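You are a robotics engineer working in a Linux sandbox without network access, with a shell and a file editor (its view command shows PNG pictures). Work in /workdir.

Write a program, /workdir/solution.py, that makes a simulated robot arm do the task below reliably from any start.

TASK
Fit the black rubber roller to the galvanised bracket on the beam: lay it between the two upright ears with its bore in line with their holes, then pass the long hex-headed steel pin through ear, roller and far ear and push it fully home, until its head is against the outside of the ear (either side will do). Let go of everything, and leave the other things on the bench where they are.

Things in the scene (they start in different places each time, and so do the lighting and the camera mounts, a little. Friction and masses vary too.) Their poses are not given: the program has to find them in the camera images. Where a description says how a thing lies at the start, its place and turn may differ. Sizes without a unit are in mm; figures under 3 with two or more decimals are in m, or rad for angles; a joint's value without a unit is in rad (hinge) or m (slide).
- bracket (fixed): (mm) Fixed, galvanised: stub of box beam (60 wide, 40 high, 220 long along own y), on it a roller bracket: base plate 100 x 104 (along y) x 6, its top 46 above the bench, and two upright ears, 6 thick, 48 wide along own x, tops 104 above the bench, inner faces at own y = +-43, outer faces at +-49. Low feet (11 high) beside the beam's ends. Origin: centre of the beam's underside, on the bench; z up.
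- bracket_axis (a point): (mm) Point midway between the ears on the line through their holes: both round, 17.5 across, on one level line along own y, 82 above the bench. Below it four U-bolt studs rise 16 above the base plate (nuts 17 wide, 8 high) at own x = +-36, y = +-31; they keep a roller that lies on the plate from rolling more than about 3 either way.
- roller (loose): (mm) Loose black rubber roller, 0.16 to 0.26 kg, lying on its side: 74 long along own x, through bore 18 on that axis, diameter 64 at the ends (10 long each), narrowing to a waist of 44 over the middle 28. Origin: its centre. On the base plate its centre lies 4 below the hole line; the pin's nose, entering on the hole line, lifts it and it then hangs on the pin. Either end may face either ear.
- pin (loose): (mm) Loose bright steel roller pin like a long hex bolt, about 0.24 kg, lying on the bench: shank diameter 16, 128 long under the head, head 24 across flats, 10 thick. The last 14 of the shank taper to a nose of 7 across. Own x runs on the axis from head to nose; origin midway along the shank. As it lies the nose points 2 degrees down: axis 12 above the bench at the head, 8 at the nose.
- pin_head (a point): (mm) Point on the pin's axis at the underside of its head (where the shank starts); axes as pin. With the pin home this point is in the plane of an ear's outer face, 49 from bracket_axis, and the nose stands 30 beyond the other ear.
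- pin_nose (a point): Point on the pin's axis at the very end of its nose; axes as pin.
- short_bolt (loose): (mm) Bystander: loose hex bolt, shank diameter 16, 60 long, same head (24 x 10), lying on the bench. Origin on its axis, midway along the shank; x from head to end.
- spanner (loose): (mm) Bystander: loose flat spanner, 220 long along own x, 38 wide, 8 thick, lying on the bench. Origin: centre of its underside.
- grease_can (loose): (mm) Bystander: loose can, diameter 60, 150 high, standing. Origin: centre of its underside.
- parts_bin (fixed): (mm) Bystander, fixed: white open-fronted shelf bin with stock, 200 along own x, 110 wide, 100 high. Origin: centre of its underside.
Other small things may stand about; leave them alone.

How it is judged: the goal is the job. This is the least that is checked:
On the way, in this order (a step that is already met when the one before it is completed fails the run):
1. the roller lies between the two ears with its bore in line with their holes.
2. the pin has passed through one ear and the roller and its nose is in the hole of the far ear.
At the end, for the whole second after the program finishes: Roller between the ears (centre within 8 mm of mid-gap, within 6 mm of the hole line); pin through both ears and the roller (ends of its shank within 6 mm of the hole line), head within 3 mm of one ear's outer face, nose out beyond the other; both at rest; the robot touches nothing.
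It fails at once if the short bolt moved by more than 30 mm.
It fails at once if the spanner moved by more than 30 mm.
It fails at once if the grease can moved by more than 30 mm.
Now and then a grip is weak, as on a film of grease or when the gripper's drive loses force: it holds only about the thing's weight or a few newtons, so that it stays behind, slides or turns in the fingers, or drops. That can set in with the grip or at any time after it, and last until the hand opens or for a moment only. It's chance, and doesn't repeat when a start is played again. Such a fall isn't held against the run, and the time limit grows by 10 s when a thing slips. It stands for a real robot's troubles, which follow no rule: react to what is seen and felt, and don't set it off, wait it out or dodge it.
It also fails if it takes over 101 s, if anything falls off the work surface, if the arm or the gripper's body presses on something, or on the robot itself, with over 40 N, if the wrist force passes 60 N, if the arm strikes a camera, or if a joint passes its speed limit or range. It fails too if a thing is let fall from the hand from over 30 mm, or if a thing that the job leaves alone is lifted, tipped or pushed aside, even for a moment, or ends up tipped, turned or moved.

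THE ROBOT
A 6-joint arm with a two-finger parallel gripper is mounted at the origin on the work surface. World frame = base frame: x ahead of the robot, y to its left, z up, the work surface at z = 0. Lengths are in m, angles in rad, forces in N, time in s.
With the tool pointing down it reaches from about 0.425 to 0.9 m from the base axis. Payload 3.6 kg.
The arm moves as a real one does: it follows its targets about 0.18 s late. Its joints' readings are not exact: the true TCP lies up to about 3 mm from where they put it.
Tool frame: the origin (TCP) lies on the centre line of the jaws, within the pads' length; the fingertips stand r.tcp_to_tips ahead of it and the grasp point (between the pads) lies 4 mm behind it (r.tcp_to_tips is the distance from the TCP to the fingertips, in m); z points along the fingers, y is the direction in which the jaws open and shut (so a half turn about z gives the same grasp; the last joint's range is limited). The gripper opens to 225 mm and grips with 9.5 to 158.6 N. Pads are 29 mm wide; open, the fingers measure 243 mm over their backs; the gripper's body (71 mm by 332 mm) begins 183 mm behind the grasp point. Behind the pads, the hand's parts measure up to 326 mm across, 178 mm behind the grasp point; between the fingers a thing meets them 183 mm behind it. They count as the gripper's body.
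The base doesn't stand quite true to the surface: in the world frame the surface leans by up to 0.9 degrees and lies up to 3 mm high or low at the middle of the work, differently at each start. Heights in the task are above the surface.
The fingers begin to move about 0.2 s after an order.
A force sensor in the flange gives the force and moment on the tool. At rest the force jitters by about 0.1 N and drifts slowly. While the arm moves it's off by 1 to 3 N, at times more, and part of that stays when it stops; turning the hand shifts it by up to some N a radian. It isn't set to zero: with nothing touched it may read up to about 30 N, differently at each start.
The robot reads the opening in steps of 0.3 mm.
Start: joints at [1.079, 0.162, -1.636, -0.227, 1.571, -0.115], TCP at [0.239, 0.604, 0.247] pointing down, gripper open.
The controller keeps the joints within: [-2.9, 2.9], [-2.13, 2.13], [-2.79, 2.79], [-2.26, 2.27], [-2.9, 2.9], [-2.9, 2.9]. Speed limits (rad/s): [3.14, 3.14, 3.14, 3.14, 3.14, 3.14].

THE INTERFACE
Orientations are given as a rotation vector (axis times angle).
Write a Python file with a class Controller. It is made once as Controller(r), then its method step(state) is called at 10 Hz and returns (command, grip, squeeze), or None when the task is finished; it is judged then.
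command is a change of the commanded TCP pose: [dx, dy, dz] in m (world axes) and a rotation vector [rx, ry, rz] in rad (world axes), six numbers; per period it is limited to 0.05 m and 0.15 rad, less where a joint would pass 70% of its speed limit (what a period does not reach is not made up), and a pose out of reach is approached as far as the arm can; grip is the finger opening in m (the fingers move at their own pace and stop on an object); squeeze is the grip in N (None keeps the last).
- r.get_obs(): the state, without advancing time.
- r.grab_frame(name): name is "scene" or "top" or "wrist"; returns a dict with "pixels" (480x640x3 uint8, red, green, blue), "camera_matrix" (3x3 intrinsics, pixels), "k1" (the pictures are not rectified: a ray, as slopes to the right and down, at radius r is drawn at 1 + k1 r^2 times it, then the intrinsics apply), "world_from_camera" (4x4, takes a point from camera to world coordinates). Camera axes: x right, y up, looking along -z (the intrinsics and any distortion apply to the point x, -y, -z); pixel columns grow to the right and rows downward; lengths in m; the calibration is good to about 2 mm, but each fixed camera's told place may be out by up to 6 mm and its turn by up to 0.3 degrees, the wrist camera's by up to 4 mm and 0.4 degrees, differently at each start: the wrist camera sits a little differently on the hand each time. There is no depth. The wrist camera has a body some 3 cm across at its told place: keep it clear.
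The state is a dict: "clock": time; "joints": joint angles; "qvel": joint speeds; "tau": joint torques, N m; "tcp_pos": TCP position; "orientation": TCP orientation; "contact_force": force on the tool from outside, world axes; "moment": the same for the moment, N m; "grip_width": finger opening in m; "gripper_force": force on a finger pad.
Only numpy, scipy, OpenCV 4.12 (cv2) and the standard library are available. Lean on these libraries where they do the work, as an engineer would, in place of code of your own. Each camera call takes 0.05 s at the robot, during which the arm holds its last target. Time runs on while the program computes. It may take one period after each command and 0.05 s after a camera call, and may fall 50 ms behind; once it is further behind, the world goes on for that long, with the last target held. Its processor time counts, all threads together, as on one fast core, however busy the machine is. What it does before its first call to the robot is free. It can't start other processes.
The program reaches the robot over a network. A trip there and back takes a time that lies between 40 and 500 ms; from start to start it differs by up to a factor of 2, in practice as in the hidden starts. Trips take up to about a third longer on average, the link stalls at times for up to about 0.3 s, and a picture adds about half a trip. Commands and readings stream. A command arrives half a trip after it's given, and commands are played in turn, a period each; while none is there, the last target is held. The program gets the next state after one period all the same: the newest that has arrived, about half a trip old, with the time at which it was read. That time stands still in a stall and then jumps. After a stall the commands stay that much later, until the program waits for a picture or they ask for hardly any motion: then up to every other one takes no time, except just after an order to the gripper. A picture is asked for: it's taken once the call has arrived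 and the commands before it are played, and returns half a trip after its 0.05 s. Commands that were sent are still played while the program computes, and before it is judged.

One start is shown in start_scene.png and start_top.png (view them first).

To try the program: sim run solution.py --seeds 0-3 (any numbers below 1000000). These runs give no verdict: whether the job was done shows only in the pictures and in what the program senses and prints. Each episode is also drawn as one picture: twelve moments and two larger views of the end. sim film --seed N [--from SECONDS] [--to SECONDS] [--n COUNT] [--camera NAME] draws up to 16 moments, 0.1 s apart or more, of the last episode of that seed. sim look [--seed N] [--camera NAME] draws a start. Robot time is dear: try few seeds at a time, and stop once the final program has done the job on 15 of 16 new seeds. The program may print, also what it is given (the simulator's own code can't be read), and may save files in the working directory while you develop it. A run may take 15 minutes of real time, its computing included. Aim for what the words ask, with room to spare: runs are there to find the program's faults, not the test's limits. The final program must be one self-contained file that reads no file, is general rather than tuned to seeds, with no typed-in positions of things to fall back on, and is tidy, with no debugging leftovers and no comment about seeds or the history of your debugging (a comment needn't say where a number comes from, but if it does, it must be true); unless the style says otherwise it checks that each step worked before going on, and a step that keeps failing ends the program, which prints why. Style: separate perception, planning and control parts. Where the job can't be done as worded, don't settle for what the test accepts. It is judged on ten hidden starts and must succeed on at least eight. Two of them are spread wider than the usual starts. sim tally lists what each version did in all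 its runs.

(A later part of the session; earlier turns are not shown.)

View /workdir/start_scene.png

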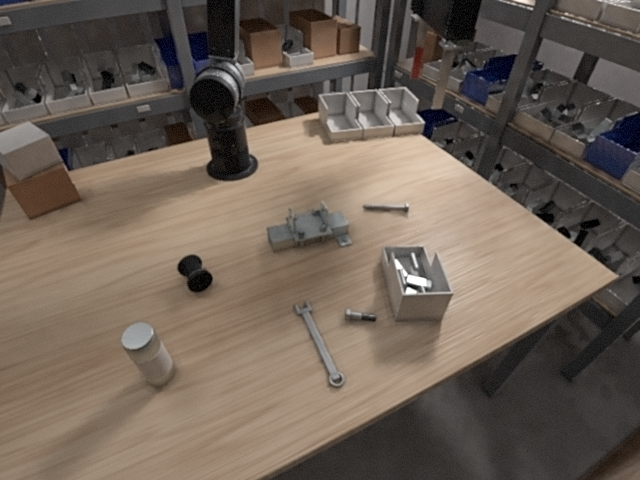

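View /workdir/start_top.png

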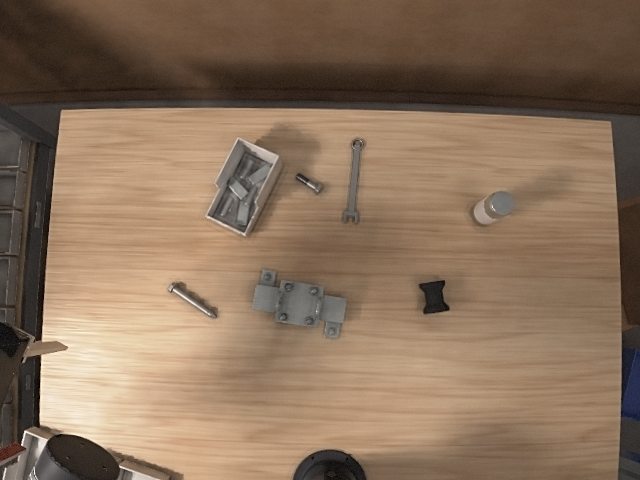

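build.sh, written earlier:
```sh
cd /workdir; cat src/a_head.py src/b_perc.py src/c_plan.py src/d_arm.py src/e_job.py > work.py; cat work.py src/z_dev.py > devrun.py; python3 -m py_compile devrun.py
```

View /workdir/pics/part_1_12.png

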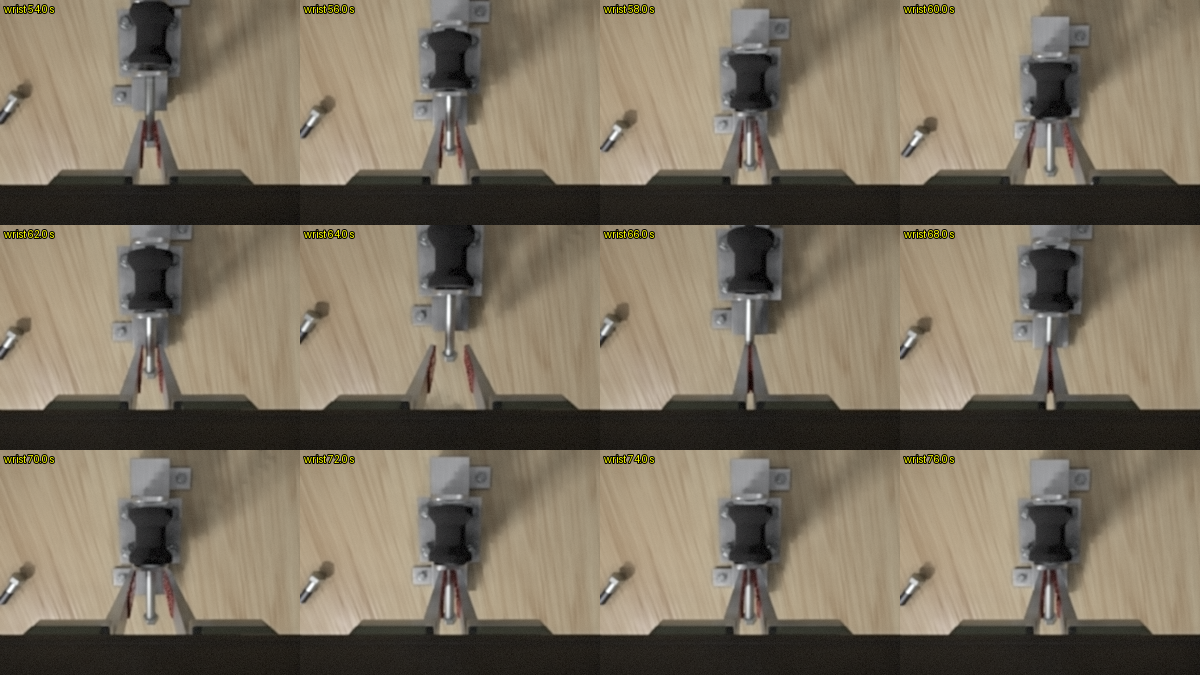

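```bash
cd /workdir; python3 - <<'E'
s=open('src/d_arm.py').read()
s=s.replace("max(progress, 0) + speed * LAG, distance))","max(progress, 0) + lead, distance))")
s=s.replace("            advance = max(advance, min(","            lead = speed * (LAG + max(0.0, self.clock - gained_at - 0.3) * (gained > 0))\n            advance = max(advance, min(")
s=s.replace("def slide_in(self, axes, distance, speed_at):","def slide_in(self, axes, distance, speed_at, zero):")
s=s.replace('''speed for a progress.
        """
        zero = self.resting_force
''','''speed for a progress,
        and zero is what the force sensor reads when nothing is touched.
        """
''')
s=s.replace("gained_at + 1.5 or","gained_at + 2.5 or")
s=s.replace('''                step = speed_at(offset[0]) * PERIOD * np.clip(2 * (1 - strain), -0.3, 1)
                offset[0] = min(offset[0] + step, max(offset[0], progress + speed_at(offset[0]) * LAG), distance)''','''                speed = speed_at(offset[0])
                step = speed * PERIOD * np.clip(2 * (1 - strain), -0.3, 1)
                lead = speed * (LAG + np.clip(self.clock - gained_at - 0.6, 0, 0.3))
                offset[0] = min(offset[0] + step, max(offset[0], progress + lead), distance)''')
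s=s.replace('''    def feel(''','''    @property
    def grip_is_weak(self):
        return self.state["gripper_force"] < 0.6 * self.squeeze

    def feel(''')
open('src/d_arm.py','w').write(s)

s=open('src/c_plan.py').read()
s=s.replace("PUSH_DROP = 8 * MM","TRIAL_LIFT = 22 * MM  # the pin may be let go from here, and shut fingers would still clear it\nPUSH_DROP = 8 * MM")
s=s.replace("SAG = np.radians(2.5)  # of a loose pin whose nose lies in the roller's bore\n","")
s=s.replace("def roller_seat",'''def loose_pitch(depth):
    """How a pin that is let go part way in points down: its nose sinks in the bore, or its tail outweighs it."""
    return np.radians(2.5 if depth > 62 * MM else -12)


def roller_seat''')
s=s.replace('''    """Down to a grasp pose on an arc about the pin's nose, which lays a hanging pin flat."""''','''    """Down towards a grasp pose on an arc about the pin's nose, which lays a hanging pin almost flat."""''')
s=s.replace('''            for a in np.radians(80) * (1 - 0.98 * np.r_[0, ease(2.5)])]''','''            for a in np.interp(np.r_[0, ease(2.2)], (0, 1), (np.radians(80), np.arcsin(TRIAL_LIFT / radius)))]''')
open('src/c_plan.py','w').write(s)

s=open('src/e_job.py').read()
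s=s.replace('''            yield from arm.follow(path)
        else:
            yield from arm.move(moved(self.pin_source, 2 * MM * UP), 0.06)
        yield from arm.settle()
        yield from arm.open(PIN_RELEASE)''','''            yield from arm.follow(path)
            yield from arm.settle()
        yield from arm.open(ROLLER_OPENING)''')
s=s.replace("self.pin_source, 30 * MM * UP), 0.1)","self.pin_source, TRIAL_LIFT * UP), 0.1)")
s=s.replace('''            raise StepFailed("the pin has shifted in the fingers")
''','''            raise StepFailed("the pin has shifted in the fingers")
        if self.arm.grip_is_weak:
            raise StepFailed("the grip on the pin is weak")
''')
s=s.replace("def advance_pin(self, depth, aim=(0.0, 0.0)):","def advance_pin(self, depth, zero, aim=(0.0, 0.0)):")
s=s.replace('''        yield from self.arm.settle()
        return depth + (yield from self.arm.slide_in(axes[:3, :3], distance, lambda gone: feed_speed(depth + gone)))''','''        gone = yield from self.arm.slide_in(axes[:3, :3], distance, lambda gone: feed_speed(depth + gone), zero)
        return depth + gone''')
s=s.replace('''            depth = yield from self.advance_pin(STANDOFF, aim)
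''','''            yield from arm.settle()
            depth = yield from self.advance_pin(STANDOFF, arm.resting_force, aim)
''')
a=s.index("    def push_head"); b=s.index("    def withdraw")
s=s[:a]+'''    def push_head(self, depth):
        """Let go, shut the fingers behind the head and push it; returns the depth at which the pin stopped."""
        arm = self.arm
        for allowance in np.array([5, 35, 65, 100]) * MM:
            yield from arm.open(PIN_RELEASE)
            start = depth - allowance
            drop = PUSH_DROP if start > 70 * MM else DEEP_PUSH_DROP
            yield from arm.move(self.upright_hand(start - PUSHER_BEHIND_NOSE, -drop), 0.15)
            yield from arm.settle()
            if (yield from arm.close(PIN_SQUEEZE)) < 3 * MM:
                break
            print("The pin is further out than the hand put it.")
        else:
            raise GaveUp("the fingers cannot get behind the pin's head")
        stop = yield from arm.feel(self.hole[:3, 0], HOME + 8 * MM - start, lambda gone: feed_speed(start + gone), 10)
        yield from arm.move(moved(arm.target, -8 * MM * self.hole[:3, 0]), 0.06)
        return None if stop is None else (inverse(self.hole) @ stop)[0, 3] + PUSHER_BEHIND_NOSE

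    def regrip_pin(self, depth):
        """Take hold of a pin that sticks part way in, level it about the near hole and feed it on."""
        arm = self.arm
        yield from arm.open(PIN_RELEASE)
        pivot = self.hole @ shift(x=(EAR_OUTER - EAR_INNER) / 2)
        askew = pivot @ turn(y=loose_pitch(depth)) @ inverse(pivot)
        hand = self.upright_hand(depth - NOSE_X + PIN_GRASP_X + 1 * MM, -2 * MM)
        yield from arm.move(askew @ hand, 0.1)
        yield from arm.settle()
        zero = arm.resting_force
        yield from arm.grip(SHANK_DIAMETER - 3 * MM, SHANK_DIAMETER + 2 * MM, PIN_SQUEEZE)
        yield from arm.follow(path_in(arm.target, moved(hand, -4 * MM * self.hole[:3, 0]), 1.5))
        yield from arm.settle()
        return (yield from self.advance_pin(depth - 3 * MM, zero)) - 1 * MM

    def drive_pin_home(self):
        pin = inverse(self.hole) @ self.arm.measured @ self.pin_in_hand
        self.places["bracket"] = moved(self.places["bracket"], pin[1, 3] * self.hole[:3, 1])
        depth = pin[0, 3] + NOSE_X
        for _ in range(ATTEMPTS):
            depth = yield from self.push_head(depth)
            if depth is None or depth > HOME + 5 * MM:
                raise StepFailed("the pin is not in the bracket")
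            if depth > HOME - 2.5 * MM:
                return
            print(f"The pin stopped {(HOME - depth) / MM:.0f} mm short of home.")
            if depth < FULL_GRIP_DEPTH - 2 * MM:
                depth = yield from self.regrip_pin(depth)
        raise GaveUp("the pin will not go home")

'''+s[b:]
s=s.replace('''        yield from arm.move(moved(arm.target, -14 * MM * self.hole[:3, 0]), 0.08)
        arm.preset(ROLLER_RELEASE)''','''        yield from arm.move(moved(arm.target, -6 * MM * self.hole[:3, 0]), 0.08)
        arm.preset(ROLLER_RELEASE)''')
open('src/e_job.py','w').write(s)
s=open('src/c_plan.py').read()
s=s.replace("PUSHER_BEHIND_NOSE = ","DEEP_PUSH_DROP = 20 * MM  # the same for a pin whose tail may droop\nPUSHER_BEHIND_NOSE = ")
open('src/c_plan.py','w').write(s)
E
sh build.sh; python3 mkinj.py inj1.py "[('lay_roller',0.7,1.5,0.12,100),('advance_pin',8.0,6,0.02,None)]";  python3 mkinj.py inj2.py "[('advance_pin',5.5,8,0.02,None)]"; sim run inj1.py --seeds 11,15 | grep -v "dbg_[lr]";  sim run inj2.py --seeds 12 | grep -v "dbg_[lr]"
```

```text
seed 11: ran (73.11 s, 1.34 s of it while the program computed)
  peaks (forces smoothed over 0.04 s; joint_speed as a share of its limit): {'wrist_N': 19.18, 'joint_speed': 0.43}
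  printed:
    side 1 {1: (0.0, 0, 0), -1: (28.3, 0, 0)} {'bracket': [613.27, -67.83, 0.0, 0.0, 0.0, 161.18], 'roller': [361.66, 383.28, 32.0, 0.0, 0.0, 15.31], 'spanner': [825.62, -149.36, 0.0, 0.0, 0.0, 15.68], 'pin': [448.44, -339.07, 10.0, 0.0, 1.9, -14.09]}
    measure_bracket 0.0-6.6 peak 4N 
    pick_roller 6.6-16.4 peak 5N 
        dbg_touch [-0.36, 0.17, -0.8, -0.03, -0.03, -0.03]
    lay_roller 16.4-24.2 peak 21N 
        dbg_seat [[-3.38, 2.99, 0.0, 0.0, 0.0, 0.02], 0.8254]
        dbg_tail 0.0
        dbg_end 0.0003
    pick_pin 26.1-35.9 peak 6N 
        dbg_end 0.0013
    bring_pin 35.9-39.9 peak 5N 
        dbg_bracket [[1.16, -0.23, 0.0, -0.0, 0.0, -0.02], 0.9901]
        dbg_nose 0.002
    gauge_nose 39.9-44.7 peak 3N 
    advance_pin 46.2-56.9 peak 11N 0.0961
    The pin is further out than the hand put it.
    push_head 56.9-68.8 peak 13N 0.1277
    drive_pin_home 56.9-68.8 peak 13N 
        dbg_seat [[2.67, -0.07, 0.0, 0.0, 0.0, -0.57], 0.8657]
    Done: the pin is home through both ears and the roller.
    data/r_617_68.pkl
seed 15: stopped at 18.07 s: the force at the wrist passed 60 N (18.07 s, 0.97 s of it while the program computed)
  peaks (forces smoothed over 0.04 s; joint_speed as a share of its limit): {'wrist_N': 66.67, 'joint_speed': 0.42}
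  printed:
    side 1 {1: (0.0, 0, 0), -1: (565.0, 0, 0)} {'bracket': [559.25, 137.16, 0.0, 0.0, 0.0, 161.79], 'roller': [411.83, 226.75, 32.0, 0.0, 0.0, 43.76], 'spanner': [768.96, -104.79, 0.0, 0.0, 0.0, 162.26], 'pin': [373.54, -303.98, 10.0, 0.0, 1.9, 101.76]}
    measure_bracket 0.0-6.2 peak 4N 
    pick_roller 6.2-15.3 peak 5N 
    lay_roller 15.3-18.0 peak 42N 
seed 11 drawn, picture: /workdir/pics/film_29_11.png
seed 15 drawn, picture: /workdir/pics/film_29_15.png
2 run
seed 12: stopped at 101.01 s: out of time (101.01 s, 1.28 s of it while the program computed)
  peaks (forces smoothed over 0.04 s; joint_speed as a share of its limit): {'wrist_N': 34.1, 'joint_speed': 0.52}
  printed:
    side -1 {1: (0.0, np.float64(0.011897888667100065), 0), -1: (0.0, 0, 0)} {'bracket': [448.12, 81.53, 0.0, 0.0, 0.0, 166.87], 'roller': [583.14, -393.26, 32.0, 0.0, 0.0, 85.33], 'spanner': [826.89, -168.78, 0.0, 0.0, 0.0, 171.06], 'pin': [521.97, 302.37, 10.0, 0.0, 1.9, 34.52]}
    measure_bracket 0.0-6.5 peak 5N 
    pick_roller 6.5-17.2 peak 7N 
        dbg_touch [0.34, -0.07, -0.49, -0.01, -0.02, -0.04]
    lay_roller 17.2-25.5 peak 22N 
        dbg_seat [[-4.17, 3.29, 0.0, 0.0, 0.0, -1.23], 1.0]
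        dbg_tail 0.0028
        dbg_end 0.0025
    pick_pin 27.4-37.0 peak 5N 
        dbg_end 0.0008
    bring_pin 37.0-41.9 peak 3N 
        dbg_bracket [[-2.13, 0.31, 0.0, 0.0, 0.0, -0.06], 0.9833]
        dbg_nose 0.0007
    gauge_nose 41.9-47.1 peak 3N 
    advance_pin 48.5-59.6 peak 3N 0.096
    The pin is further out than the hand put it.
    The pin is further out than the hand put it.
    push_head 59.6-70.3 peak 19N 0.046
    The pin stopped 82 mm short of home.
    advance_pin 75.3-80.3 peak 22N 0.0547
    regrip_pin 70.3-80.3 peak 21N 0.0537
    push_head 80.3-84.9 peak 14N 0.0565
    The pin stopped 72 mm short of home.
    advance_pin 89.9-97.2 peak 39N 0.0598
    regrip_pin 84.9-97.2 peak 26N 0.0588
    data/r_447_76.pkl
    push_head 97.2-100.9 peak 20N drive_pin_home 59.6-100.9 peak 34N 
seed 12 drawn, picture: /workdir/pics/film_30_12.png
1 run
```

```bash
cd /workdir; python3 vs.py data/r_447_76.pkl 67 86 h | awk 'NR%3==0'; sim film --seed 12 --from 56 --to 86 --n 16 --camera wrist; sim film --seed 15 --from 15.5 --to 18 --n 8 --camera wrist
```

```text
67.23 [-120.7    0.4  -19.7] [-0.6 -0.4 -0.3] [ 0.5 -0.3 -0.5] w 44.0/44 gf 0.0/100
67.53 [-121.3    0.1  -19.9] [ 0.  -0.1 -0.1] [ 0.9  0.1 -0.5] w 44.0/0 gf 0.0/70
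67.83 [-121.3   -0.   -20. ] [-0.  0. -0.] [ 0.8 -0.1 -0.5] w 44.0/0 gf 0.0/70
68.12 [-121.3   -0.1  -20. ] [-0.   0.1  0. ] [ 1.2 -0.3 -0.2] w 12.7/0 gf 0.0/70
68.42 [-121.     0.1  -20. ] [ 1.4 -0.1  0. ] [ 0.7 -0.4 -0.7] w 0.6/0 gf 0.0/70
68.72 [-121.1    0.1  -20. ] [ 6.2 -0.1  0. ] [ 0.9 -0.4 -0.7] w 0.6/0 gf 0.0/70
69.03 [-120.3    0.7  -20. ] [ 6.4 -0.7  0. ] [0.3 0.1 0.1] w 0.6/0 gf 0.0/70
69.33 [-115.    -0.4  -21. ] [5.9 0.4 1. ] [-0.4 -0.4 -1.1] w 0.6/0 gf 0.8/70
69.62 [-111.3   -0.3  -20.3] [6.4 0.3 0.3] [-3.9 -0.4 -0.6] w 0.6/0 gf 2.1/70
69.92 [-107.1    0.   -20. ] [ 6.4 -0.  -0. ] [-8.1 -0.  -2.1] w 0.6/0 gf 4.3/70
70.22 [-105.2   -0.5  -19.4] [-9.3  0.5 -0.6] [-18.    0.3  -3.8] w 0.6/0 gf 8.9/70
70.52 [-106.5   -1.   -19.3] [-8.1  1.  -0.7] [ 1.3 -0.3 -0.7] w 0.6/44 gf 0.1/100
70.82 [-113.2    0.4  -19.4] [-1.3 -0.4 -0.6] [ 0.6  0.2 -1.2] w 8.9/44 gf 0.0/100
71.12 [-114.4    0.   -20. ] [ 2.1 -0.   0.1] [ 0.7  0.1 -0.9] w 42.9/44 gf 0.0/100
71.42 [-113.5    0.   -20.2] [24.9 -0.   2.2] [ 1.1 -0.2 -0.4] w 44.0/44 gf 0.0/100
71.72 [-98.2  -1.1 -21.9] [33.4  1.1  5.8] [-0.4 -0.2 -0.6] w 44.0/44 gf 0.0/100
72.03 [-72.9  -0.9 -19.4] [10.2  0.9  3.4] [ 0.5  0.3 -1.3] w 44.0/44 gf 0.0/100
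72.33 [-63.1  -0.2 -16.8] [0.4 0.2 0.8] [ 0.3 -0.2 -1.2] w 44.0/44 gf 0.0/100
72.62 [-62.5  -0.  -16.1] [-0.2  0.   0.1] [ 0.7 -0.2 -1.1] w 44.0/0 gf 0.0/70
72.92 [-62.5   0.  -16. ] [-0.2 -0.   0. ] [ 0.5 -0.2 -1.1] w 44.0/0 gf 0.0/70
73.22 [-62.5   0.  -16. ] [-0.1 -0.   0. ] [ 0.8 -0.4 -0.5] w 18.3/0 gf 0.0/70
73.52 [-62.6  -0.1 -16.1] [-0.4  0.1  0.7] [-2.2 -2.  -1.6] w 15.0/0 gf 70.0/70
73.82 [-62.7   0.2 -15.5] [-1.5 -0.2  3.1] [-1.2 -3.3 -5.5] w 15.0/0 gf 70.0/70
74.13 [-64.7   0.3 -12.8] [-1.2 -0.3  4.5] [ 1.8 -2.  -6.8] w 15.0/0 gf 70.0/70
74.42 [-65.1   0.4  -9.7] [-2.4 -0.4  5.3] [ 0.9 -1.6 -4.3] w 15.0/0 gf 70.0/70
74.72 [-66.5   0.2  -6.1] [-2.  -0.2  3.9] [ 0.5 -0.8 -4.2] w 15.0/0 gf 70.0/70
75.03 [-67.8   0.1  -3.1] [-0.7 -0.1  1.1] [ 1.3 -0.  -4.9] w 15.0/0 gf 70.0/70
75.30 [-68.3   0.   -2.1] [-0.2 -0.   0.1] [ 1.1  0.  -4.7] w 15.0/0 gf 70.0/70
75.62 [-68.4   0.   -2. ] [ 4.7 -0.  -0. ] [ 1.  -0.  -4.6] w 15.0/0 gf 70.0/70
75.92 [-66.    0.1  -2. ] [ 6.2 -0.1 -0.1] [-0.3 -0.3 -4.1] w 15.0/0 gf 70.0/70
76.22 [-62.2  -0.1  -1.9] [ 6.2  0.1 -0.2] [-4.6 -0.9 -3.2] w 15.0/0 gf 70.0/70
76.53 [-60.   -0.3  -1.5] [ 5.5  0.3 -0.7] [-9.9 -0.4 -2.4] w 15.0/0 gf 70.0/70
76.83 [-59.3  -0.3  -1.3] [ 6.2  0.3 -0.9] [-13.1  -0.4  -2.7] w 15.0/0 gf 70.0/70
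77.12 [-57.9  -0.4  -1. ] [ 6.2  0.4 -1.1] [-16.   -0.6  -2.1] w 15.0/0 gf 70.0/70
77.42 [-57.2  -0.5  -0.8] [ 6.1  0.5 -1.3] [-18.2  -0.8  -2. ] w 15.0/0 gf 70.0/70
77.72 [-56.7  -0.5  -0.6] [ 5.6  0.5 -1.5] [-19.8   0.2  -1.8] w 15.0/0 gf 70.0/70
78.03 [-56.4  -0.6  -0.6] [ 4.9  0.6 -1.5] [-20.6   0.1  -1.8] w 15.0/0 gf 70.0/70
78.33 [-56.4  -0.6  -0.6] [ 4.2  0.6 -1.5] [-20.5   0.1  -1.9] w 15.0/0 gf 70.0/70
78.62 [-56.4  -0.5  -0.6] [ 3.7  0.5 -1.5] [-20.7   0.   -2. ] w 15.0/0 gf 70.0/70
78.92 [-56.4  -0.6  -0.6] [ 3.   0.6 -1.5] [-20.7   0.1  -2.2] w 15.0/0 gf 70.0/70
79.22 [-56.4  -0.6  -0.6] [ 2.4  0.6 -1.5] [-20.7   0.   -1.9] w 15.0/0 gf 70.0/70
79.53 [-56.4  -0.6  -0.6] [ 1.8  0.6 -1.5] [-20.5  -0.1  -2. ] w 15.0/0 gf 70.0/70
79.83 [-56.4  -0.5  -0.6] [ 1.1  0.5 -1.5] [-20.7  -0.1  -2.2] w 15.0/0 gf 70.0/70
80.12 [-56.5  -0.6  -0.6] [ 2.   0.6 -1.5] [-14.6   1.1  -1.8] w 15.0/0 gf 70.0/70
80.42 [-56.6  -0.7  -0.6] [-0.2  0.7 -1.5] [-10.4   1.4  -1.6] w 15.0/44 gf 70.0/100
80.72 [-56.6  -0.8  -0.6] [-0.2  0.8 -1.5] [-8.1  1.6 -2.4] w 14.7/44 gf 100.0/100
81.03 [-55.1  -0.9  -1.9] [-3.7  0.9 -0.9] [ 0.7 -0.3 -1.3] w 42.4/44 gf 0.0/100
81.33 [-56.8   0.4  -1.8] [-23.5  -0.4  -9.3] [ 1.1  0.  -0.3] w 44.0/44 gf 0.0/100
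81.63 [-65.6  -1.7  -7.1] [-36.2   1.7 -12.2] [ 1.3 -0.1 -0.8] w 44.0/44 gf 0.0/100
81.91 [-87.7  -0.3 -14.3] [-16.1   0.3  -5.7] [-0.4 -0.7  0.8] w 44.0/44 gf 0.0/100
82.22 [-102.6   -0.1  -19.7] [-1.2  0.1 -0.3] [ 0.8 -0.  -0.2] w 44.0/44 gf 0.0/100
82.53 [-103.7    0.   -20. ] [-0.2 -0.  -0. ] [ 1.4 -0.3 -0.4] w 44.0/0 gf 0.0/70
82.81 [-103.7    0.   -20. ] [-0.1 -0.   0. ] [ 1.3 -0.3 -0.3] w 44.0/0 gf 0.0/70
83.12 [-103.5    0.1  -20. ] [-0.3 -0.1  0. ] [ 1.6 -0.4 -0.2] w 26.0/0 gf 0.0/70
83.42 [-103.4    0.1  -20. ] [-0.4 -0.1  0. ] [ 1.3 -0.2 -0.5] w 0.6/0 gf 0.0/70
83.72 [-103.5    0.2  -20. ] [ 4.5 -0.2 -0. ] [ 1.1 -0.2 -0.5] w 0.6/0 gf 0.0/70
84.01 [-103.5    0.2  -20. ] [ 9.3 -0.2 -0. ] [ 1.1 -0.6 -1.7] w 0.6/0 gf 0.0/70
84.33 [-98.9   1.1 -20. ] [ 6.3 -1.1  0. ] [-6.3  0.2  0.3] w 0.6/0 gf 3.2/70
84.62 [-96.    1.5 -19.2] [-2.1 -1.5 -0.8] [-9.2 -0.6  1.9] w 0.6/0 gf 4.6/70
84.92 [-93.8   1.6 -18.8] [-10.2  -1.6  -1.2] [-10.4  -0.3   3.7] w 0.6/44 gf 5.8/100
85.22 [-99.5   0.7 -18.9] [-4.5 -0.7 -1.1] [ 0.2 -0.8 -0.4] w 0.6/44 gf 0.0/100
85.52 [-103.4    0.3  -19.7] [-0.6 -0.3 -0.3] [ 0.3  0.1 -0.6] w 17.2/44 gf 0.0/100
85.83 [-103.8    0.1  -20. ] [ 7.9 -0.1  1. ] [ 1.1 -0.1 -0.3] w 43.8/44 gf 0.0/100
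picture: /workdir/pics/part_2_12.png
picture: /workdir/pics/part_3_15.png
```

View /workdir/pics/part_2_12.png

View /workdir/pics/part_3_15.png

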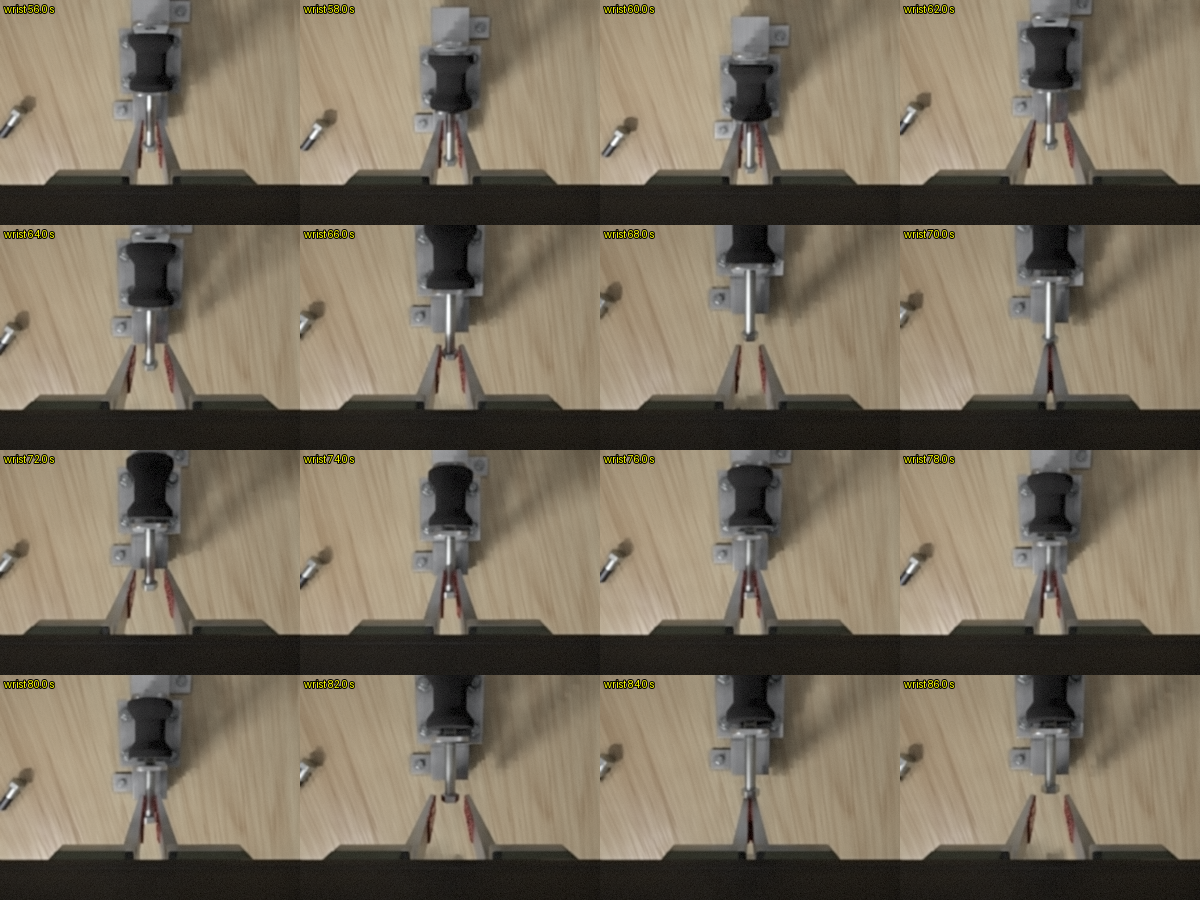

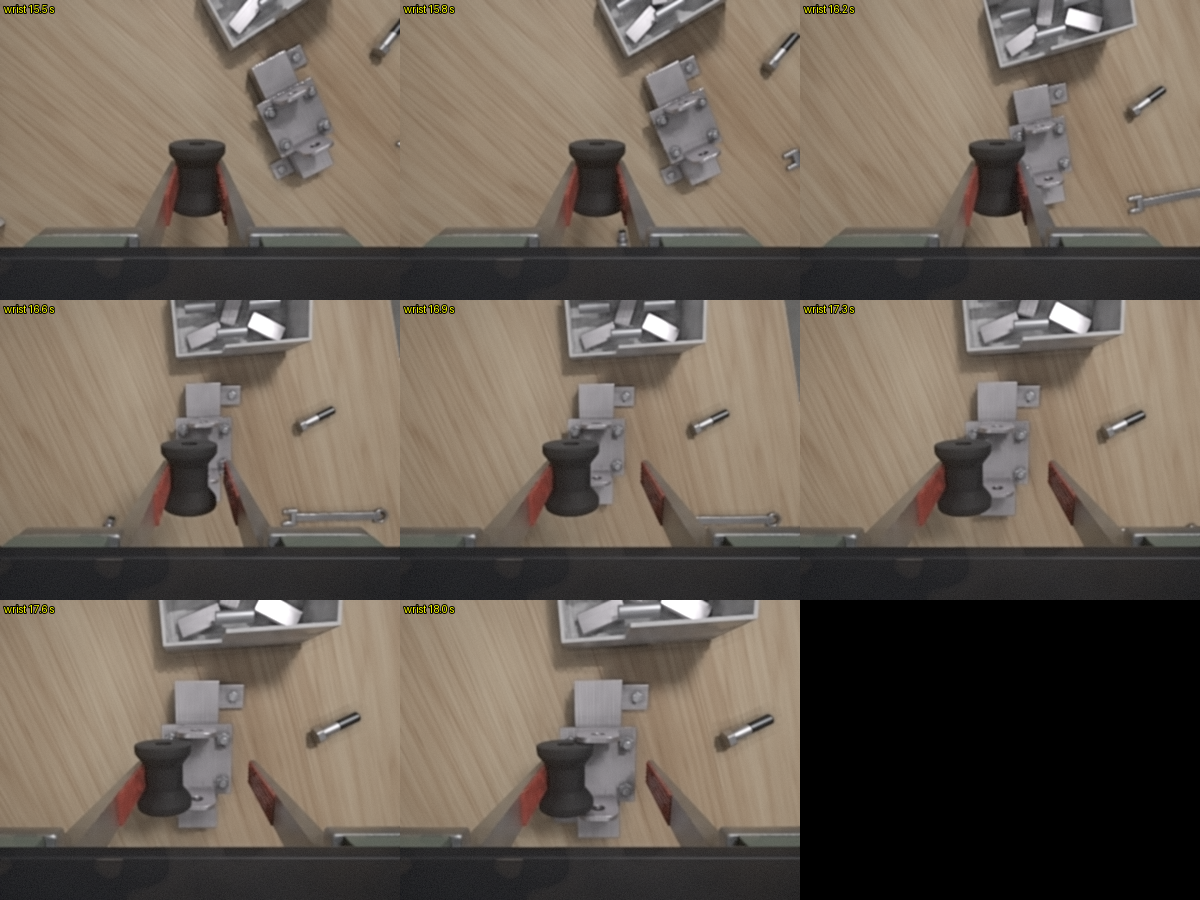

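```bash
cd /workdir; python3 - <<'E'
s=open('src/e_job.py').read()
s=s.replace('''        yield from arm.settle()
        return (yield from self.advance_pin(depth - 3 * MM, zero)) - 1 * MM
''','''        depth -= 3 * MM
        if depth < BALANCE_DEPTH:  # the drooping pin has levered the roller up; let it down again
            backwards = (self.hole @ turn(z=np.pi))[:3, :3]
            depth -= yield from arm.slide_in(backwards, depth - TAPER_LENGTH, lambda gone: 20 * MM, zero)
        yield from arm.settle()
        return (yield from self.advance_pin(depth, zero)) - 1 * MM
''')
s=s.replace("start > 70 * MM","start > BALANCE_DEPTH + 8 * MM").replace("np.array([5, 35, 65, 100])","np.array([5, 50, 100])")
open('src/e_job.py','w').write(s)
s=open('src/c_plan.py').read()
s=s.replace("depth > 62 * MM","depth > BALANCE_DEPTH").replace("FAR_EAR = ","BALANCE_DEPTH = 62 * MM  # short of this, a loose pin's tail outweighs the roller on its nose\nFAR_EAR = ")
s=s.replace("How a pin that is let go part way in points down: its nose sinks in the bore, or its tail outweighs it.","How far down a pin points when let go part way in: its nose sinks in the bore, or its tail droops.")
open('src/c_plan.py','w').write(s)
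s=open('src/d_arm.py').read()
s=s.replace("np.linalg.norm(force) > 35","np.linalg.norm(force) > 28")
open('src/d_arm.py','w').write(s)
E
sh build.sh; python3 mkinj.py inj2.py "[('advance_pin',5.5,8,0.02,None)]"; python3 mkinj.py inj1.py "[('pick_roller',0,10.5,0.062,None)]"; cat >> inj1.py <<'E'
_real=FULL_GRIP_DEPTH; FULL_GRIP_DEPTH=0.088; _push=Job.push_head; _si=Job.search_in; _n=[0]
def _p(self,depth):
    global FULL_GRIP_DEPTH
    if FULL_GRIP_DEPTH!=_real:
        FULL_GRIP_DEPTH=_real; yield from self.arm.open(PIN_RELEASE); yield from self.arm.settle(); return depth
    return (yield from _push(self,depth))
Job.push_head=_p
def _s(self,view,part,centre,radius):
    return None if radius==0.3 else _si(self,view,part,centre,radius)
Job.search_in=_s
E
sim run inj2.py --seeds 12 | grep -v "dbg_[lr]"; sim run inj1.py --seeds 15 | grep -v "dbg_[lr]"
```

```text
seed 12: stopped at 121.01 s: out of time (121.01 s, 1.71 s of it while the program computed)
  peaks (forces smoothed over 0.04 s; joint_speed as a share of its limit): {'wrist_N': 29.11, 'joint_speed': 0.51}
  printed:
    side -1 {1: (0.0, np.float64(0.011897888667100065), 0), -1: (0.0, 0, 0)} {'bracket': [448.12, 81.53, 0.0, 0.0, 0.0, 166.87], 'roller': [583.14, -393.26, 32.0, 0.0, 0.0, 85.33], 'spanner': [826.89, -168.78, 0.0, 0.0, 0.0, 171.06], 'pin': [521.97, 302.37, 10.0, 0.0, 1.9, 34.52]}
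    measure_bracket 0.0-6.7 peak 4N 
    pick_roller 6.7-17.2 peak 8N 
        dbg_touch [0.32, -0.05, -0.5, -0.0, -0.01, -0.04]
    lay_roller 17.2-25.6 peak 25N 
        dbg_seat [[0.25, -3.07, 0.0, -0.0, 0.0, -0.38], 0.9375]
        dbg_tail 0.0028
    pick_pin 27.6-36.3 peak 4N Attempt 1 to fit the pin failed at 36.3 s: the part fell from the fingers.
    find_again 36.3-39.7 peak 3N 
        dbg_tail 0.0033
        dbg_end 0.0028
    pick_pin 39.7-47.7 peak 5N 
        dbg_end 0.0013
    bring_pin 47.7-52.7 peak 4N 
        dbg_bracket [[-2.12, 0.51, 0.0, -0.0, 0.0, -0.02], 0.9833]
        dbg_nose 0.0003
    gauge_nose 52.7-58.1 peak 5N 
    advance_pin 59.4-70.2 peak 3N 0.0962
    The pin is further out than the hand put it.
    The pin is further out than the hand put it.
    push_head 70.2-85.7 peak 15N 0.0462
    The pin stopped 82 mm short of home.
    data/r_447_76.pkl
    advance_pin 92.8-99.9 peak 28N 0.0557
    regrip_pin 85.7-99.9 peak 19N 0.0547
    push_head 99.9-105.0 peak 29N 0.0592
    The pin stopped 69 mm short of home.
    advance_pin 114.7-120.9 peak 10N regrip_pin 105.0-120.9 peak 27N drive_pin_home 70.2-120.9 peak 28N 
seed 12 drawn, picture: /workdir/pics/film_31_12.png
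1 run
seed 15: ran (100.47 s, 1.7 s of it while the program computed)
  peaks (forces smoothed over 0.04 s; joint_speed as a share of its limit): {'wrist_N': 19.57, 'joint_speed': 0.42}
  printed:
    side 1 {1: (0.0, 0, 0), -1: (565.0, 0, 0)} {'bracket': [559.25, 137.16, 0.0, 0.0, 0.0, 161.79], 'roller': [411.83, 226.75, 32.0, 0.0, 0.0, 43.76], 'spanner': [768.96, -104.79, 0.0, 0.0, 0.0, 162.26], 'pin': [373.54, -303.98, 10.0, 0.0, 1.9, 101.76]}
    measure_bracket 0.0-6.2 peak 3N 
    pick_roller 6.2-16.0 peak 5N Attempt 1 to lay in the roller failed at 16.0 s: the fingers closed to 62.0 mm.
    find_again 16.0-21.2 peak 4N 
    pick_roller 21.2-29.6 peak 5N 
        dbg_touch [0.36, -0.15, -0.1, 0.05, 0.03, -0.0]
    lay_roller 29.6-36.2 peak 21N 
        dbg_seat [[-0.11, 2.41, 0.0, 0.0, 0.0, -0.03], 0.7812]
        dbg_tail 0.0005
        dbg_end 0.0008
    pick_pin 38.2-48.0 peak 5N 
        dbg_end 0.0013
    bring_pin 48.0-52.1 peak 3N 
        dbg_bracket [[0.94, -0.58, 0.0, -0.0, 0.0, 0.09], 0.9867]
        dbg_nose -0.0007
    gauge_nose 52.1-57.6 peak 3N 
    advance_pin 58.8-67.2 peak 5N 0.0876
    The pin stopped 40 mm short of home.
    advance_pin 71.7-74.1 peak 10N 0.0964
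    regrip_pin 68.3-74.1 peak 12N 0.0954
    push_head 74.1-78.5 peak 15N 0.092
    The pin stopped 36 mm short of home.
    advance_pin 83.3-88.5 peak 19N 0.0946
    regrip_pin 78.5-88.5 peak 19N 0.0936
    push_head 88.5-96.2 peak 14N 0.1277
    drive_pin_home 67.2-96.2 peak 19N 
        dbg_seat [[2.6, -0.78, 0.0, 0.0, 0.0, 0.1], 0.8382]
    Done: the pin is home through both ears and the roller.
    data/r_557_132.pkl
seed 15 drawn, picture: /workdir/pics/film_32_15.png
1 run
```

```bash
cd /workdir; python3 vs.py data/r_557_132.pkl 66.5 79 h | awk 'NR%3==0';  python3 - <<'E'
s=open('src/c_plan.py').read()
s=s.replace("else -12)","else -22)").replace("FULL_GRIP_DEPTH = NOSE_X - PIN_GRASP_X - PAD_HALF_WIDTH - 0.5 * MM","FULL_GRIP_DEPTH = NOSE_X - PIN_GRASP_X - PAD_HALF_WIDTH + 0.5 * MM  # the fingers just touch the ear")
open('src/c_plan.py','w').write(s)
s=open('src/d_arm.py').read()
s=s.replace('''            if progress > distance - 0.5 * MM or self.clock''','''            if offset[0] == distance and progress > distance - 2 * MM:
                yield from self.settle()
                return (self.state["tcp_pos"] - origin) @ axes[:, 0]
            if self.clock''')
open('src/d_arm.py','w').write(s)
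E
sh build.sh; python3 mkinj.py inj2.py "[('advance_pin',5.5,8,0.02,None)]"; sim run inj2.py --seeds 10 | grep -v "dbg_[lr]"
```

```text
66.72 [-31.   -0.   -1.2] [ 6.5  0.2 -0.2] [-0.2 -0.2  0.1] w 15.0/0 gf 70.0/70
67.02 [-26.3   0.   -1.2] [ 2.8  0.2 -0.2] [-0.4 -0.9  1.7] w 15.0/0 gf 70.0/70
67.30 [-23.6   0.   -1.2] [-0.3  0.2 -0.2] [-0.7 -2.   1.5] w 15.0/44 gf 70.0/100
67.62 [-23.4   0.   -1.2] [-0.5  0.2 -0.2] [ 2.4 -0.9  6.7] w 17.7/44 gf 0.0/100
67.92 [-23.4   0.   -1.2] [-0.5  0.2 -0.2] [ 2.5 -0.4  5.5] w 43.8/44 gf 0.0/100
68.22 [-23.4   0.   -1.2] [-0.5  0.2 -0.2] [ 2.5 -0.6  5.9] w 44.0/44 gf 0.0/100
68.50 [-23.4   0.   -1.2] [ 0.4 -0.   0.3] [ 2.5 -0.8  5.8] w 44.0/44 gf 0.0/100
68.80 [-22.9   0.3  -1. ] [-0.1 -0.3  0.1] [3.6 0.2 5.8] w 44.0/44 gf 0.0/100
69.11 [-22.9   0.1  -0.8] [-0.1 -0.1 -0. ] [ 2.7 -0.7  5.6] w 44.0/0 gf 0.0/70
69.42 [-23.   -0.   -0.8] [-0.  0. -0.] [ 3.1 -0.9  5.6] w 41.0/0 gf 0.0/70
69.71 [-23.   -0.1  -0.8] [-0.   0.1 -0.1] [ 3.2 -1.6  5.5] w 15.0/0 gf 70.0/70
70.03 [-23.   -0.1  -0.8] [-0.4  0.1 -0.2] [ 3.  -2.5  5.1] w 15.5/0 gf 16.8/70
70.33 [-23.   -0.1  -0.8] [-1.4  0.1 -0.5] [ 3.1 -2.2  5.2] w 15.5/0 gf 16.8/70
70.62 [-22.9  -0.8  -0.9] [-2.7  0.8 -0.7] [3.2 0.1 7. ] w 15.5/0 gf 16.8/70
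70.92 [-25.1  -0.   -2.6] [-1.5  0.   0.8] [ 3.8 -3.   5.5] w 15.5/0 gf 16.8/70
71.22 [-26.1   0.   -2. ] [-0.8 -0.  -0. ] [ 4.7 -2.7  5.6] w 15.5/0 gf 16.8/70
71.50 [-26.8   0.   -2. ] [-0.1 -0.   0. ] [ 4.4 -2.4  5.5] w 15.5/0 gf 16.8/70
71.82 [-26.9   0.   -2. ] [ 1.6 -0.   0. ] [ 4.7 -2.4  5.3] w 15.5/0 gf 16.8/70
72.12 [-26.9   0.   -2. ] [ 4.8 -0.  -0. ] [ 4.7 -2.2  5.5] w 15.5/0 gf 16.8/70
72.42 [-25.1   0.7  -1.9] [ 3.5 -0.9 -0.1] [ 1.7 -8.9  6.5] w 15.8/0 gf 16.8/70
72.72 [-24.4   1.   -1.9] [ 3.5 -1.9 -0.1] [  1.1 -12.1   6.5] w 15.8/0 gf 16.8/70
73.02 [-23.4   0.6  -1.3] [ 3.5 -2.  -0.7] [ 1.6 -7.   5. ] w 15.5/0 gf 16.8/70
73.31 [-21.7  -0.2  -1.6] [ 3.5 -1.3 -0.4] [ 1.8 -1.6  4.7] w 15.5/0 gf 16.8/70
73.62 [-19.   -1.5  -1.9] [ 3.5  0.1 -0.1] [1.3 4.8 6.6] w 15.5/0 gf 16.8/70
73.91 [-16.4  -1.6  -1.9] [ 1.4  0.5 -0.1] [1.2 5.  6.3] w 15.5/0 gf 16.8/70
74.22 [-15.1  -1.5  -1.8] [-0.1  0.5 -0.2] [-2.   3.5  5.3] w 15.5/44 gf 17.0/100
74.33 [-15.1  -1.5  -1.9] [-0.1  0.5 -0.1] [-2.4  3.4  5.4] w 15.5/44 gf 16.8/100
74.82 [-15.   -2.6  -1.1] [-2.8  1.6 -1.3] [-2.9 -5.2  5.5] w 43.8/44 gf 2.8/100
75.12 [-15.   -2.6  -1.1] [-28.7   2.2  -4.6] [-2.7 -5.6  5.6] w 44.0/44 gf 2.6/100
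75.42 [-24.3  -1.2  -4.4] [-37.8   1.2  -3.6] [ 4.2 -0.2  4.3] w 44.0/44 gf 0.0/100
75.71 [-51.6  -0.3  -7.2] [-10.6   0.3  -0.8] [ 1.5 -0.2  5.4] w 44.0/44 gf 0.0/100
76.01 [-61.7  -0.1  -7.9] [-0.5  0.1 -0.1] [ 3.1 -0.4  6. ] w 44.0/44 gf 0.0/100
76.32 [-61.9   0.1  -8. ] [-0.3 -0.1 -0. ] [ 3.3 -0.7  5.8] w 44.0/0 gf 0.0/70
76.62 [-61.9   0.   -8. ] [-0.2 -0.  -0. ] [ 3.5 -0.8  5.6] w 40.2/0 gf 0.0/70
76.92 [-61.9   0.   -8. ] [-0.2 -0.  -0. ] [ 2.4 -0.4  5.1] w 2.5/0 gf 0.3/70
77.22 [-61.9   0.   -7.9] [ 1.6 -0.  -0.1] [ 2.3 -0.4  5.7] w 0.6/0 gf 0.3/70
77.53 [-61.9   0.1  -8. ] [ 3.6 -0.1 -0. ] [ 2.4 -0.4  5.6] w 0.6/0 gf 0.3/70
77.83 [-60.7   0.6  -8. ] [ 3.6 -0.6 -0. ] [-3.6 -1.2  5.4] w 0.6/0 gf 3.3/70
78.12 [-60.5   0.8  -8. ] [ 3.6 -0.8 -0. ] [-7.3 -1.4  5.7] w 0.6/0 gf 5.2/70
78.40 [-60.4   0.9  -8. ] [-8.  -0.9 -0. ] [-8.9 -1.6  5.9] w 0.6/0 gf 5.9/70
78.71 [-64.1  -0.5  -7.9] [-4.4  0.5 -0.1] [ 2.3 -1.4  5.7] w 0.6/44 gf 0.0/100
seed 10: ran (91.93 s, 1.43 s of it while the program computed)
  peaks (forces smoothed over 0.04 s; joint_speed as a share of its limit): {'wrist_N': 56.19, 'joint_speed': 0.41}
  printed:
    side -1 {1: (0.0, 0, 0), -1: (0.0, 0, 0)} {'bracket': [578.57, 0.29, 0.0, 0.0, 0.0, 165.57], 'roller': [393.34, -360.05, 32.0, 0.0, 0.0, 137.93], 'spanner': [772.13, -127.19, 0.0, 0.0, 0.0, 175.79], 'pin': [445.59, 321.02, 10.0, 0.0, 1.9, 166.84]}
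    measure_bracket 0.0-6.3 peak 4N 
    pick_roller 6.3-15.8 peak 8N 
        dbg_touch [0.67, 0.54, -1.6, 0.03, 0.01, -0.07]
    lay_roller 15.8-22.8 peak 17N 
        dbg_seat [[1.1, -2.18, 0.0, -0.0, 0.0, 0.36], 0.8906]
        dbg_tail -0.0002
        dbg_end -0.0005
    pick_pin 24.5-33.5 peak 5N 
        dbg_end -0.0007
    bring_pin 33.5-39.9 peak 6N 
        dbg_bracket [[-2.57, 0.31, -0.0, -0.0, 0.0, -0.01], 0.9867]
        dbg_nose 0.0011
    gauge_nose 39.9-44.7 peak 5N 
    advance_pin 45.8-55.6 peak 6N 0.0968
    The pin is further out than the hand put it.
    push_head 55.6-62.2 peak 8N 0.0499
    The pin stopped 78 mm short of home.
    advance_pin 67.8-67.8 peak 0N 0.0469
    regrip_pin 62.2-67.8 peak 45N 0.0459
    push_head 67.8-72.4 peak 43N 0.055
    The pin stopped 73 mm short of home.
    advance_pin 77.9-77.9 peak 0N 0.052
    regrip_pin 72.4-77.9 peak 57N 0.051
    push_head 77.9-87.9 peak 58N 0.1281
    drive_pin_home 55.6-87.9 peak 54N 
        dbg_seat [[4.84, -1.19, 0.0, 0.0, 0.0, -1.25], 0.9848]
    Done: the pin is home through both ears and the roller.
    data/r_578_1.pkl
seed 10 drawn, picture: /workdir/pics/film_33_10.png
1 run
```

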